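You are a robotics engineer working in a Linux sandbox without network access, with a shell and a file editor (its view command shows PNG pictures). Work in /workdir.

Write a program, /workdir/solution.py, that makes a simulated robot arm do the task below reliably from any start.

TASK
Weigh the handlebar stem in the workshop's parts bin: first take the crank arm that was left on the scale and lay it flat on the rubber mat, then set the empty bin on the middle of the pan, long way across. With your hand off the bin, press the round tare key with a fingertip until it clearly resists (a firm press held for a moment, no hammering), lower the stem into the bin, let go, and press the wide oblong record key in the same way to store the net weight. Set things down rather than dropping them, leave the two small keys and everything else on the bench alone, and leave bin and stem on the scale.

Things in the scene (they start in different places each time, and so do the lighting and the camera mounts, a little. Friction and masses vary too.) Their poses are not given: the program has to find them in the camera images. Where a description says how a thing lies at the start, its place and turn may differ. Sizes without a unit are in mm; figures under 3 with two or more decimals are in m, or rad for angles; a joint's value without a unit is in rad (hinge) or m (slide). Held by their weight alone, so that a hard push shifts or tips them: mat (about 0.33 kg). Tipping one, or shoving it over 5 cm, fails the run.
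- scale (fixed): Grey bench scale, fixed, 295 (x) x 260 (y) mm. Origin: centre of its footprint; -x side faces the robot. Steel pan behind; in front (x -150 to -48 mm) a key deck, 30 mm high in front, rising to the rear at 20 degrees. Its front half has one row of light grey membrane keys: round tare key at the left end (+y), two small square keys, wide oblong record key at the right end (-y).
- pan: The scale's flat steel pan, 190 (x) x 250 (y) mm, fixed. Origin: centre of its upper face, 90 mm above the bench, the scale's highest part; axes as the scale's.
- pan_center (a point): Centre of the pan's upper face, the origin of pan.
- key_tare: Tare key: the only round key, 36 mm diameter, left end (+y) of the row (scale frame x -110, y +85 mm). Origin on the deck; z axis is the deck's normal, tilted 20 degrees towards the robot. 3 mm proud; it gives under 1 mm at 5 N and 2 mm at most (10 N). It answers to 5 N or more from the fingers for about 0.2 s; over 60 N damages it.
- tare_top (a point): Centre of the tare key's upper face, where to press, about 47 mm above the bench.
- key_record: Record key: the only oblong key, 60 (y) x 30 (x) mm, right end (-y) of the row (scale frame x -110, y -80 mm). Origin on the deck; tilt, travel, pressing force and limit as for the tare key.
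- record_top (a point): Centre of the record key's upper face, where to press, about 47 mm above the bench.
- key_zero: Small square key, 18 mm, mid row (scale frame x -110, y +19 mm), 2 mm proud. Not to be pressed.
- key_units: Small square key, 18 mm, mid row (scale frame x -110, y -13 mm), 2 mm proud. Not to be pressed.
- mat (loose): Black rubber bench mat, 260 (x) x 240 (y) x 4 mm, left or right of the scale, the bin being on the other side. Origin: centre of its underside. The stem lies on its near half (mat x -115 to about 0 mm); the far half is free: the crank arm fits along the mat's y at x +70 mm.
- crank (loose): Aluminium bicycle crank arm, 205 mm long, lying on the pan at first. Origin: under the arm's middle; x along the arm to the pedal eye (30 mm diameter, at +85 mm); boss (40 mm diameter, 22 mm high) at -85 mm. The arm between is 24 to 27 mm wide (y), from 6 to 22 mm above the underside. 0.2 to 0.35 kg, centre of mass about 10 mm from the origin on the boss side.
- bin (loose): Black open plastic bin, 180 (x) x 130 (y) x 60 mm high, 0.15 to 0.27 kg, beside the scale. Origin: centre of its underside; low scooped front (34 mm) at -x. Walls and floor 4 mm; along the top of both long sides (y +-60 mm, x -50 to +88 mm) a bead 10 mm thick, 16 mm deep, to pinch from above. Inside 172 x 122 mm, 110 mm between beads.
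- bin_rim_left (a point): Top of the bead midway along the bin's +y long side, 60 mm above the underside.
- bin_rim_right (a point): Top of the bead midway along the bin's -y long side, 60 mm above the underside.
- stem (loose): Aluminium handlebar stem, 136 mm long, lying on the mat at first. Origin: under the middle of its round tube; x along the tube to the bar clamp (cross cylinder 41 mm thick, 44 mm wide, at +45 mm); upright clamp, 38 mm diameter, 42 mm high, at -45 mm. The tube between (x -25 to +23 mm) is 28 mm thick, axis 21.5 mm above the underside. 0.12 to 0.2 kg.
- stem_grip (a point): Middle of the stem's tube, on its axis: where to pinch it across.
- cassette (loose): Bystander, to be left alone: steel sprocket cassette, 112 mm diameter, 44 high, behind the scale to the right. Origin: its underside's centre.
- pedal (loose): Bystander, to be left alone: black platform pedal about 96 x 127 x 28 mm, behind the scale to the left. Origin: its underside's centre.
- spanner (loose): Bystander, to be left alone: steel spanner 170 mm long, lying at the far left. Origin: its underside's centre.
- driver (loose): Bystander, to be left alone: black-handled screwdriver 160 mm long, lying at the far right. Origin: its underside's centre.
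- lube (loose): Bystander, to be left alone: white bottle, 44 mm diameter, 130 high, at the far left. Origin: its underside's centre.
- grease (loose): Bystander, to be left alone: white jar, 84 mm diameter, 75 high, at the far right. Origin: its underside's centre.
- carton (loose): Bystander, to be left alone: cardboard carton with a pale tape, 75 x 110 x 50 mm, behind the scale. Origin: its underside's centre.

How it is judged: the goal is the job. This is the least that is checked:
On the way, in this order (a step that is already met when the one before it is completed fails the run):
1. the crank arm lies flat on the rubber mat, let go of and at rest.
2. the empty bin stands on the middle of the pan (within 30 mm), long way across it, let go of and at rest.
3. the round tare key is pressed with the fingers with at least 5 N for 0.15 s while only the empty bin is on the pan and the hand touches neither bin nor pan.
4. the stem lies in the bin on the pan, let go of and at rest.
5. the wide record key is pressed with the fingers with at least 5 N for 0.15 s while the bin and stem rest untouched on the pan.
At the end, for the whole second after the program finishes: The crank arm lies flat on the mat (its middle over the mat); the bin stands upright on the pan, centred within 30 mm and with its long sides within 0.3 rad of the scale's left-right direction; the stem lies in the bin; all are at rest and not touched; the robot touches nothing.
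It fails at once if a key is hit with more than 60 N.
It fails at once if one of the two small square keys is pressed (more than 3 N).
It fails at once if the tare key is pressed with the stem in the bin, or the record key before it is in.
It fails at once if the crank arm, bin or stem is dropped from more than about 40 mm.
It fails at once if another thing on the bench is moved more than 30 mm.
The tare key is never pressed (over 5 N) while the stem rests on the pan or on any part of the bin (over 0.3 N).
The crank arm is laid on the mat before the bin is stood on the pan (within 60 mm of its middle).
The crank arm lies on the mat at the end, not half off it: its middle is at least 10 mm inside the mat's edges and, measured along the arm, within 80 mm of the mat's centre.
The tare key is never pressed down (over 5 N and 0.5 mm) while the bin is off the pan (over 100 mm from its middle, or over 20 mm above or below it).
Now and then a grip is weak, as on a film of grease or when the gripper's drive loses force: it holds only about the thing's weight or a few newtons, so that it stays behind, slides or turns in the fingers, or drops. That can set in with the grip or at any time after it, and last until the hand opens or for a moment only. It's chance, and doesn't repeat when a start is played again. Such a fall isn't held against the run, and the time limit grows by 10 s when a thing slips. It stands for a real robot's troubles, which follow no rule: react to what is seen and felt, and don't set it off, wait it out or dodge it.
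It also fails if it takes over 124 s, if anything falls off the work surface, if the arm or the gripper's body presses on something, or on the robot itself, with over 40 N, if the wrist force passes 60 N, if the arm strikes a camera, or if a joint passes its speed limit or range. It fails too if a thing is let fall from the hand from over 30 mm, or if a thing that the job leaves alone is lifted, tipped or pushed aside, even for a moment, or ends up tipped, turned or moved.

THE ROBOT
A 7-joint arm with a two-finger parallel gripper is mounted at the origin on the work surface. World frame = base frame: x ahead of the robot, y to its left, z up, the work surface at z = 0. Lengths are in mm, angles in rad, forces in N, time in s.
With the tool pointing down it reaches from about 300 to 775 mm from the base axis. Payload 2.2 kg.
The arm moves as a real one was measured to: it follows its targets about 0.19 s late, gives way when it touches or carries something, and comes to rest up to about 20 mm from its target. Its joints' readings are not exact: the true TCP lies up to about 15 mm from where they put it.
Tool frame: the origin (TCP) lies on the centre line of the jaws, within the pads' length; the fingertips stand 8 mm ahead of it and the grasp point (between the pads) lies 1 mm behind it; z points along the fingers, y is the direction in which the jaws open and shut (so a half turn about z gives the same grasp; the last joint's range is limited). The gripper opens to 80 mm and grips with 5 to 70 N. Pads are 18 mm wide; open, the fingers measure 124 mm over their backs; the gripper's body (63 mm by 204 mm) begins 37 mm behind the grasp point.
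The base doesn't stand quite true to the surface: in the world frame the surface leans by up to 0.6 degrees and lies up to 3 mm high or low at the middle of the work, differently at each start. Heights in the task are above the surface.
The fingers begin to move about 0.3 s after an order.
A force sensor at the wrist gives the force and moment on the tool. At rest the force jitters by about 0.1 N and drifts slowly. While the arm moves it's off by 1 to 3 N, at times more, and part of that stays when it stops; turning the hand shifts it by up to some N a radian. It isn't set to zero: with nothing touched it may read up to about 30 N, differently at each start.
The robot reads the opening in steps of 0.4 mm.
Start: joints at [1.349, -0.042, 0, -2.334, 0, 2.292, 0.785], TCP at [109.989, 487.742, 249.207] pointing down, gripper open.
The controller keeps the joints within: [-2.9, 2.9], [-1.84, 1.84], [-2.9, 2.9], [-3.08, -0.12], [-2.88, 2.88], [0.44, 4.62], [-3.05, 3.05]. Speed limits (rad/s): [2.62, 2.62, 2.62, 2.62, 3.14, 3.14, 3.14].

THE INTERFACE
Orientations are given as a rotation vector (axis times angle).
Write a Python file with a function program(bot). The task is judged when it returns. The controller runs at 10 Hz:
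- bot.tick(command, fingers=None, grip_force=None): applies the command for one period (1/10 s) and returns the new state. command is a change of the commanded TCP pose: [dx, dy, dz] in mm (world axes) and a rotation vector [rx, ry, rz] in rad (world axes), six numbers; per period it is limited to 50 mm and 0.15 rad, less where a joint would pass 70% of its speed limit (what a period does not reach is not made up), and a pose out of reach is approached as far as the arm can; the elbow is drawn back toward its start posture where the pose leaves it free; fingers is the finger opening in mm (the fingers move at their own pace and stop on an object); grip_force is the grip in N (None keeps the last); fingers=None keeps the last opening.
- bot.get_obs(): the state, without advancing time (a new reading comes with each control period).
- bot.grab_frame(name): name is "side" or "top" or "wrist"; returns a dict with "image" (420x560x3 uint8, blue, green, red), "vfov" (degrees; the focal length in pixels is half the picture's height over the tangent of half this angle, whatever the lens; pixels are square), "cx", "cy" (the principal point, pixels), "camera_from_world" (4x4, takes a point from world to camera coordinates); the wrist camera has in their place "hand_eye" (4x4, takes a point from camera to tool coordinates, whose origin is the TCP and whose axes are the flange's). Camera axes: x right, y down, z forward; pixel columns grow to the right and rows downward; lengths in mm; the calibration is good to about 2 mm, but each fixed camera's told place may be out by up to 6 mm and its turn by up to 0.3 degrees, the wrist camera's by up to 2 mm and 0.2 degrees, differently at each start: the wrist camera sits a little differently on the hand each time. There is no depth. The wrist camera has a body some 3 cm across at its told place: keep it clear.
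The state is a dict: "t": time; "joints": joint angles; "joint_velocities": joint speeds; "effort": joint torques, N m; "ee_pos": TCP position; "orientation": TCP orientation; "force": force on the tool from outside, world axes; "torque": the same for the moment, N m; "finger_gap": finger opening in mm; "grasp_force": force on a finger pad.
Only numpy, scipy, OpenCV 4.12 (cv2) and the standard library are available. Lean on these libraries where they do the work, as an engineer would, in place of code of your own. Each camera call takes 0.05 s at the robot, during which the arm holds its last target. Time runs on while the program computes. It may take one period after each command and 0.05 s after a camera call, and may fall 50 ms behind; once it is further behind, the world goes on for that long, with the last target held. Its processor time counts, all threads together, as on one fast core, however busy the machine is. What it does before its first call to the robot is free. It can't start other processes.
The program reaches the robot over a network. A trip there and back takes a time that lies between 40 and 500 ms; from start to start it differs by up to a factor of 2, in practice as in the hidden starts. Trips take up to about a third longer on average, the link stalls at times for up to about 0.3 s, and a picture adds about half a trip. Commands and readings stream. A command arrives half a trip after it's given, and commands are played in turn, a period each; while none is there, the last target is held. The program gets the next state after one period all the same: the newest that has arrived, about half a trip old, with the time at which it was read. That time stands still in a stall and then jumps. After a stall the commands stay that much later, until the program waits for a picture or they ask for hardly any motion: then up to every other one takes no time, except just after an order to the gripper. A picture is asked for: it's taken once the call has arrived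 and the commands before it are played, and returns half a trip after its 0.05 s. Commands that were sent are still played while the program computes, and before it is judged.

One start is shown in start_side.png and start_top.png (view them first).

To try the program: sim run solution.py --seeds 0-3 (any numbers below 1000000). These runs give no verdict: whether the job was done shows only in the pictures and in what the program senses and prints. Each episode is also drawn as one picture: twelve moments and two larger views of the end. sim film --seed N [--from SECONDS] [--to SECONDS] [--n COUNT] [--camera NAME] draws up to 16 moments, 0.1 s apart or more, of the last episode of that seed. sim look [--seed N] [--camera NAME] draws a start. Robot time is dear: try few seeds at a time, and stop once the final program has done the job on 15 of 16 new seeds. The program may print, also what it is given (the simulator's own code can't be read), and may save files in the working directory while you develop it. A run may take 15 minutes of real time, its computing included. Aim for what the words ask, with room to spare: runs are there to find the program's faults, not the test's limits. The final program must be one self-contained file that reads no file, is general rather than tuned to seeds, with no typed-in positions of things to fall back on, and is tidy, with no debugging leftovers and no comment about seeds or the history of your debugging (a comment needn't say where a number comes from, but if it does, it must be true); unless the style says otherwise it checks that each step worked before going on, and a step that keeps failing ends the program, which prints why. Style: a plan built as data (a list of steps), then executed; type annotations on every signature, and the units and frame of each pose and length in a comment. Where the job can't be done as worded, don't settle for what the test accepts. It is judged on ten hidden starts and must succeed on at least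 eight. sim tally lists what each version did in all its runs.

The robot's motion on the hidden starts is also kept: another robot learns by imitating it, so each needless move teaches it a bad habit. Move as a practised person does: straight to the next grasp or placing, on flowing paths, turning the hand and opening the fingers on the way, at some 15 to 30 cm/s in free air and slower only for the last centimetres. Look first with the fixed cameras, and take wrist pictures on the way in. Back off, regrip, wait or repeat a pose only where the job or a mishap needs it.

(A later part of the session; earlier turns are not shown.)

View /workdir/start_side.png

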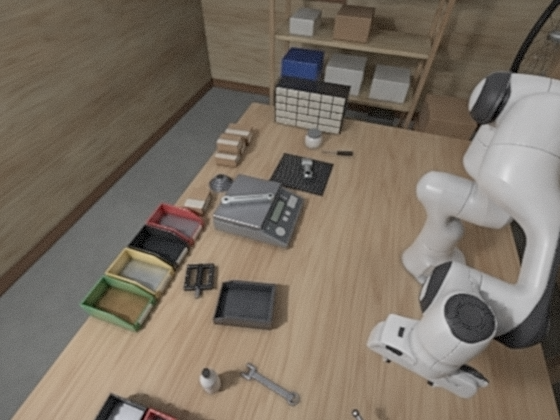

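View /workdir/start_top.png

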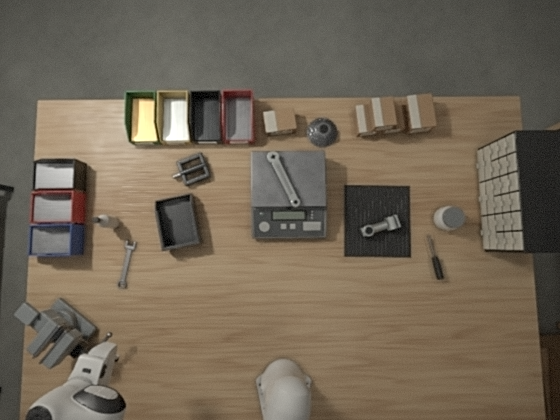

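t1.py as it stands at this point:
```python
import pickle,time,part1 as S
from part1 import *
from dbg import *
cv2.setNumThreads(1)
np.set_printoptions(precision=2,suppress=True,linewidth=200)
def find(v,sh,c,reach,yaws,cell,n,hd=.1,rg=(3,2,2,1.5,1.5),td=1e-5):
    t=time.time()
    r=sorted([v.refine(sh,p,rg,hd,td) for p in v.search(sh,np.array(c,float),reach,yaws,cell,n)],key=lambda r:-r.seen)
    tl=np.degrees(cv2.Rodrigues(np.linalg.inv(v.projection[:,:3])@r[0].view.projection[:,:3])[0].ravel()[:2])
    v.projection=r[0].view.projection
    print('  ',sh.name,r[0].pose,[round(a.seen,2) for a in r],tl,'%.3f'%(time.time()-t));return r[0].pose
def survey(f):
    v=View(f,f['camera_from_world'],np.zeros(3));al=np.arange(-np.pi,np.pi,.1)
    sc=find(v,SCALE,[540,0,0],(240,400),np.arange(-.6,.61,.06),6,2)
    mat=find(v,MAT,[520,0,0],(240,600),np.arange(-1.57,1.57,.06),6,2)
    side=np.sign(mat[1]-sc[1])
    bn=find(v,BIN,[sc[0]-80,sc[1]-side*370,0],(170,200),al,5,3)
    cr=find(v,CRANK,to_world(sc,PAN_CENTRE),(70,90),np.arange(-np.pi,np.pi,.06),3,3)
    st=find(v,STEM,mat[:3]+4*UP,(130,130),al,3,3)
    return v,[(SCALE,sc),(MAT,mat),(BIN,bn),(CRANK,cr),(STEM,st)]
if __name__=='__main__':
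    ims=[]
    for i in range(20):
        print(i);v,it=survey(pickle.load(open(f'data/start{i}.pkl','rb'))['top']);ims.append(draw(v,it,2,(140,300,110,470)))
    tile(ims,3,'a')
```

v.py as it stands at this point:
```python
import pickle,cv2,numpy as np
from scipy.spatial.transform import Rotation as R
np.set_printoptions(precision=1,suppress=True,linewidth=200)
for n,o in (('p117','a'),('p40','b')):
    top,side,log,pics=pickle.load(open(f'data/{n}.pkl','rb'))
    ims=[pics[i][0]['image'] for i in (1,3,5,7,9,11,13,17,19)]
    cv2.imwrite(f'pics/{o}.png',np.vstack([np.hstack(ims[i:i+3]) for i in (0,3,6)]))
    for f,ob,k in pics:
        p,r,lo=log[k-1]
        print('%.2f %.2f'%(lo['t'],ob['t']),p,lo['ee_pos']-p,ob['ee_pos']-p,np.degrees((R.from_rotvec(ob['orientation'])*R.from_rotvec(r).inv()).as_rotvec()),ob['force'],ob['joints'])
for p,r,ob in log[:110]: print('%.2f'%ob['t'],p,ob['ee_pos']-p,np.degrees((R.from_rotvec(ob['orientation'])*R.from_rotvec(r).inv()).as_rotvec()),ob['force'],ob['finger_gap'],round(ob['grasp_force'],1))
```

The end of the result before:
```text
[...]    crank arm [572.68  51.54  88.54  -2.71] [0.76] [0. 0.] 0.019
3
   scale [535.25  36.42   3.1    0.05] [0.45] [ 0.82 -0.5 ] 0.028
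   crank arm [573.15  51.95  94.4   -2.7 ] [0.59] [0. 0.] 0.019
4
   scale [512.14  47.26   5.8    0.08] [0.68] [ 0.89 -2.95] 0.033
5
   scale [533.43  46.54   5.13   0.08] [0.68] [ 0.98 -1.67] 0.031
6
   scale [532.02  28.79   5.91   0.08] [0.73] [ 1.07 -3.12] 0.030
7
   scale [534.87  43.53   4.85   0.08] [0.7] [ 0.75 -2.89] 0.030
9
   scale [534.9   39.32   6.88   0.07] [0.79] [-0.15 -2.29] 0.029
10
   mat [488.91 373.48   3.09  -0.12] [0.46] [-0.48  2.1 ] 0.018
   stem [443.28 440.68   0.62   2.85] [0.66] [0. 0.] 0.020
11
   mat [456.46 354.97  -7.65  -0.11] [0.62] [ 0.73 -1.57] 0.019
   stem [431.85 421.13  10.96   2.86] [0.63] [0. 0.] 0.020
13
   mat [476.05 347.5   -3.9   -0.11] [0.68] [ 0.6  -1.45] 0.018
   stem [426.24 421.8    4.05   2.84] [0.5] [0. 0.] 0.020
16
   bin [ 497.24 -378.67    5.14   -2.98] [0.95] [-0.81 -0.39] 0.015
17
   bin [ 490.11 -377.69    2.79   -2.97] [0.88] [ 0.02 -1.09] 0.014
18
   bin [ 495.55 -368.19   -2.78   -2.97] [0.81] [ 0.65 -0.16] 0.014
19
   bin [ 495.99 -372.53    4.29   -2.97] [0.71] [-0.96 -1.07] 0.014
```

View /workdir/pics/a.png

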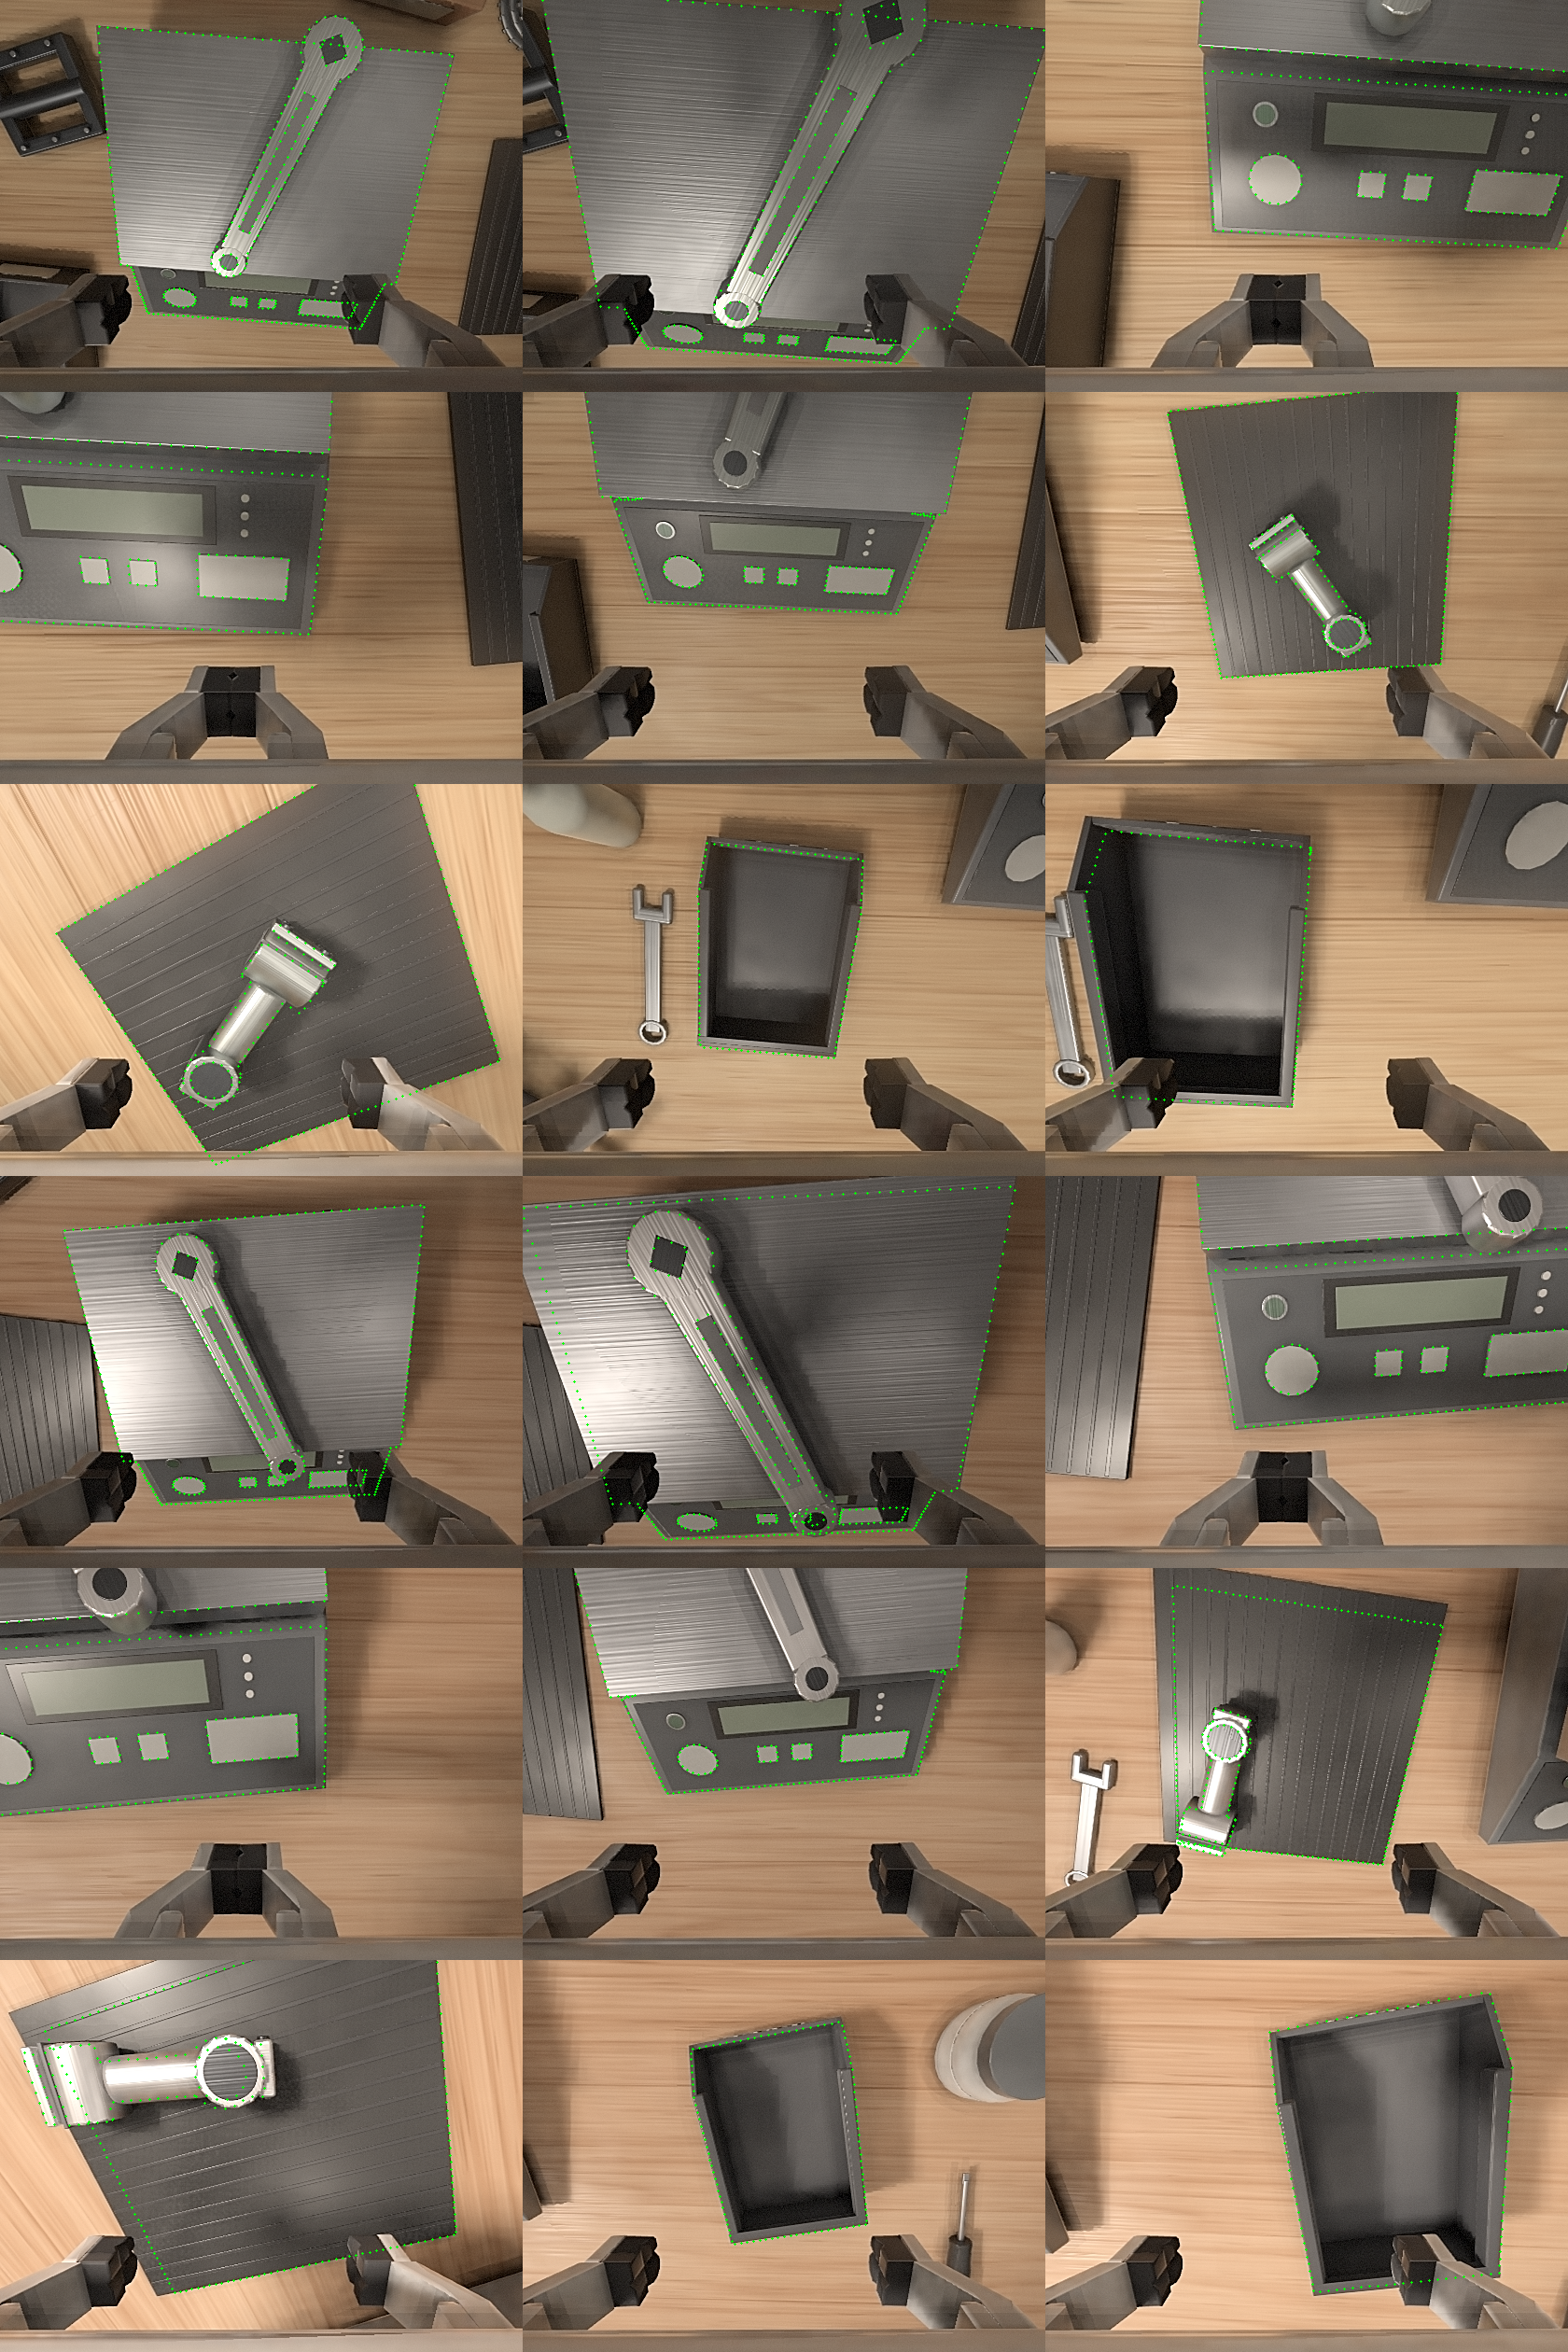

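```bash
cd /workdir; cat > t3.py <<'E'
from t1 import *
from dataclasses import replace
import io,contextlib
CH=(.7,0,-.7)
ims=[]
for n in ('p117','p40'):
    top,side,log,pics=pickle.load(open(f'data/{n}.pkl','rb'))
    with contextlib.redirect_stdout(io.StringIO()): v,it=survey(top)
    P=dict(it)
    for i,sh in ((1,SCALE),(3,SCALE),(5,SCALE),(7,SCALE),(9,SCALE),(11,MAT),(13,MAT),(15,MAT),(17,BIN),(19,BIN)):
        v=wv(S,*pics[i][:2]);print(i,end='')
        s2=replace(sh,tone=(1,.1,-.85) if sh is SCALE else CH)
        p=find(v,s2,P[sh][:3],(30,30),P[sh][3]+np.arange(-.06,.07,.03),4,1,15,(12,10,7,5,3,2,2),.02)
        ims.append(draw(v,[(sh,p)],1))
        if sh is SCALE:
            for nm,s3 in (('keys',replace(sh,solids=[])),('pan',replace(s2,solids=sh.solids[:1],light_marks=[])),('deck',replace(s2,solids=sh.solids[1:],light_marks=[]))):
                f=v.refine(s3,p,(4,3,2,2));print('       ',nm,to_local(p,f.pose[:3]),round(f.seen,2),end='')
            print()
tile(ims[5:10]+ims[15:]+ims[10:12],3,'a')
E
python3 t3.py
```

View /workdir/pics/a.png

```text
1   scale [625.9  114.9    4.53  -0.06] [0.69] [-0.52 -0.75] 0.029
        keys [ 0.53 -0.05 -0.  ] 0.81        pan [ 0.01 -0.04 -0.  ] 0.73        deck [-0.44  0.65  0.  ] 0.34
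3   scale [625.19 115.52   4.72  -0.06] [0.63] [-0.48 -0.93] 0.026
        keys [ 0.56 -0.1  -0.  ] 0.84        pan [ 0.02 -0.02 -0.01] 0.56        deck [-0.47 -0.2   0.  ] 0.32
5   scale [622.16 121.11   3.38  -0.05] [0.61] [ 0.39 -0.79] 0.029
        keys [-0.22  0.5  -0.01] 0.89        pan [0.   0.13 0.  ] 0.4        deck [-0.03 -0.17 -0.  ] 0.53
7   scale [623.72 118.58   4.87  -0.05] [0.61] [ 0.31 -1.88] 0.029
        keys [-0.05  0.09  0.01] 0.83        pan [-0.1  -0.16 -0.  ] 0.4        deck [ 0.22 -0.16 -0.  ] 0.51
9   scale [624.7  115.17   4.16  -0.05] [0.72] [-0.62 -1.36] 0.024
        keys [-0.12  0.19  0.01] 0.91        pan [ 0.27 -0.03  0.01] 0.66        deck [ 0.09 -0.05 -0.01] 0.47
11   mat [ 579.86 -263.3     5.47    0.07] [0.8] [-0.92 -0.46] 0.013
13   mat [ 577.35 -265.27    5.41    0.08] [0.75] [-1.33 -0.56] 0.014
15   mat [ 580.04 -263.15    5.62    0.07] [0.82] [-1.08 -0.41] 0.014
17   bin [435.83 410.19   5.7   -3.23] [0.78] [ 0.2 -0.5] 0.011
19   bin [434.51 411.86   6.82  -3.23] [0.67] [-0.61 -0.87] 0.012
1   scale [537.11  40.99   8.64   0.07] [0.71] [-0.04 -1.22] 0.025
        keys [ 0.86  0.06 -0.  ] 0.74        pan [ 0.03 -0.06 -0.01] 0.77        deck [-0.46  0.37 -0.  ] 0.33
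3   scale [536.96  42.11   8.5    0.07] [0.62] [-0.31 -1.34] 0.024
        keys [ 0.89  0.35 -0.  ] 0.64        pan [ 0.03 -0.07 -0.01] 0.61        deck [-0.34  0.48  0.  ] 0.28
5   scale [533.49  46.55   5.65   0.08] [0.6] [ 1.19 -1.6 ] 0.027
        keys [-0.46  0.28  0.  ] 0.92        pan [0.04 0.12 0.  ] 0.35        deck [0.23 0.04 0.  ] 0.52
7   scale [534.88  43.22   5.33   0.08] [0.64] [ 0.84 -2.77] 0.026
        keys [-0.3  -0.01  0.01] 0.92        pan [-0.09 -0.1  -0.  ] 0.29        deck [ 0.19  0.01 -0.  ] 0.53
9   scale [535.45  39.54   7.23   0.07] [0.76] [-0.22 -2.13] 0.025
        keys [-0.35  0.36  0.01] 0.93        pan [ 0.28 -0.01  0.01] 0.66        deck [ 0.28 -0.22 -0.01] 0.47
11   mat [469.85 360.94  10.18  -0.11] [0.81] [ 0.7  -1.67] 0.014
13   mat [470.08 360.09   9.75  -0.11] [0.74] [ 0.58 -1.46] 0.017
15   mat [470.15 360.24  10.14  -0.11] [0.82] [ 0.75 -1.61] 0.014
17   bin [ 496.98 -373.57    5.71   -2.97] [0.85] [-1.09  0.02] 0.012
19   bin [ 496.99 -375.05    7.39   -2.97] [0.77] [ 0.54 -0.28] 0.016
```

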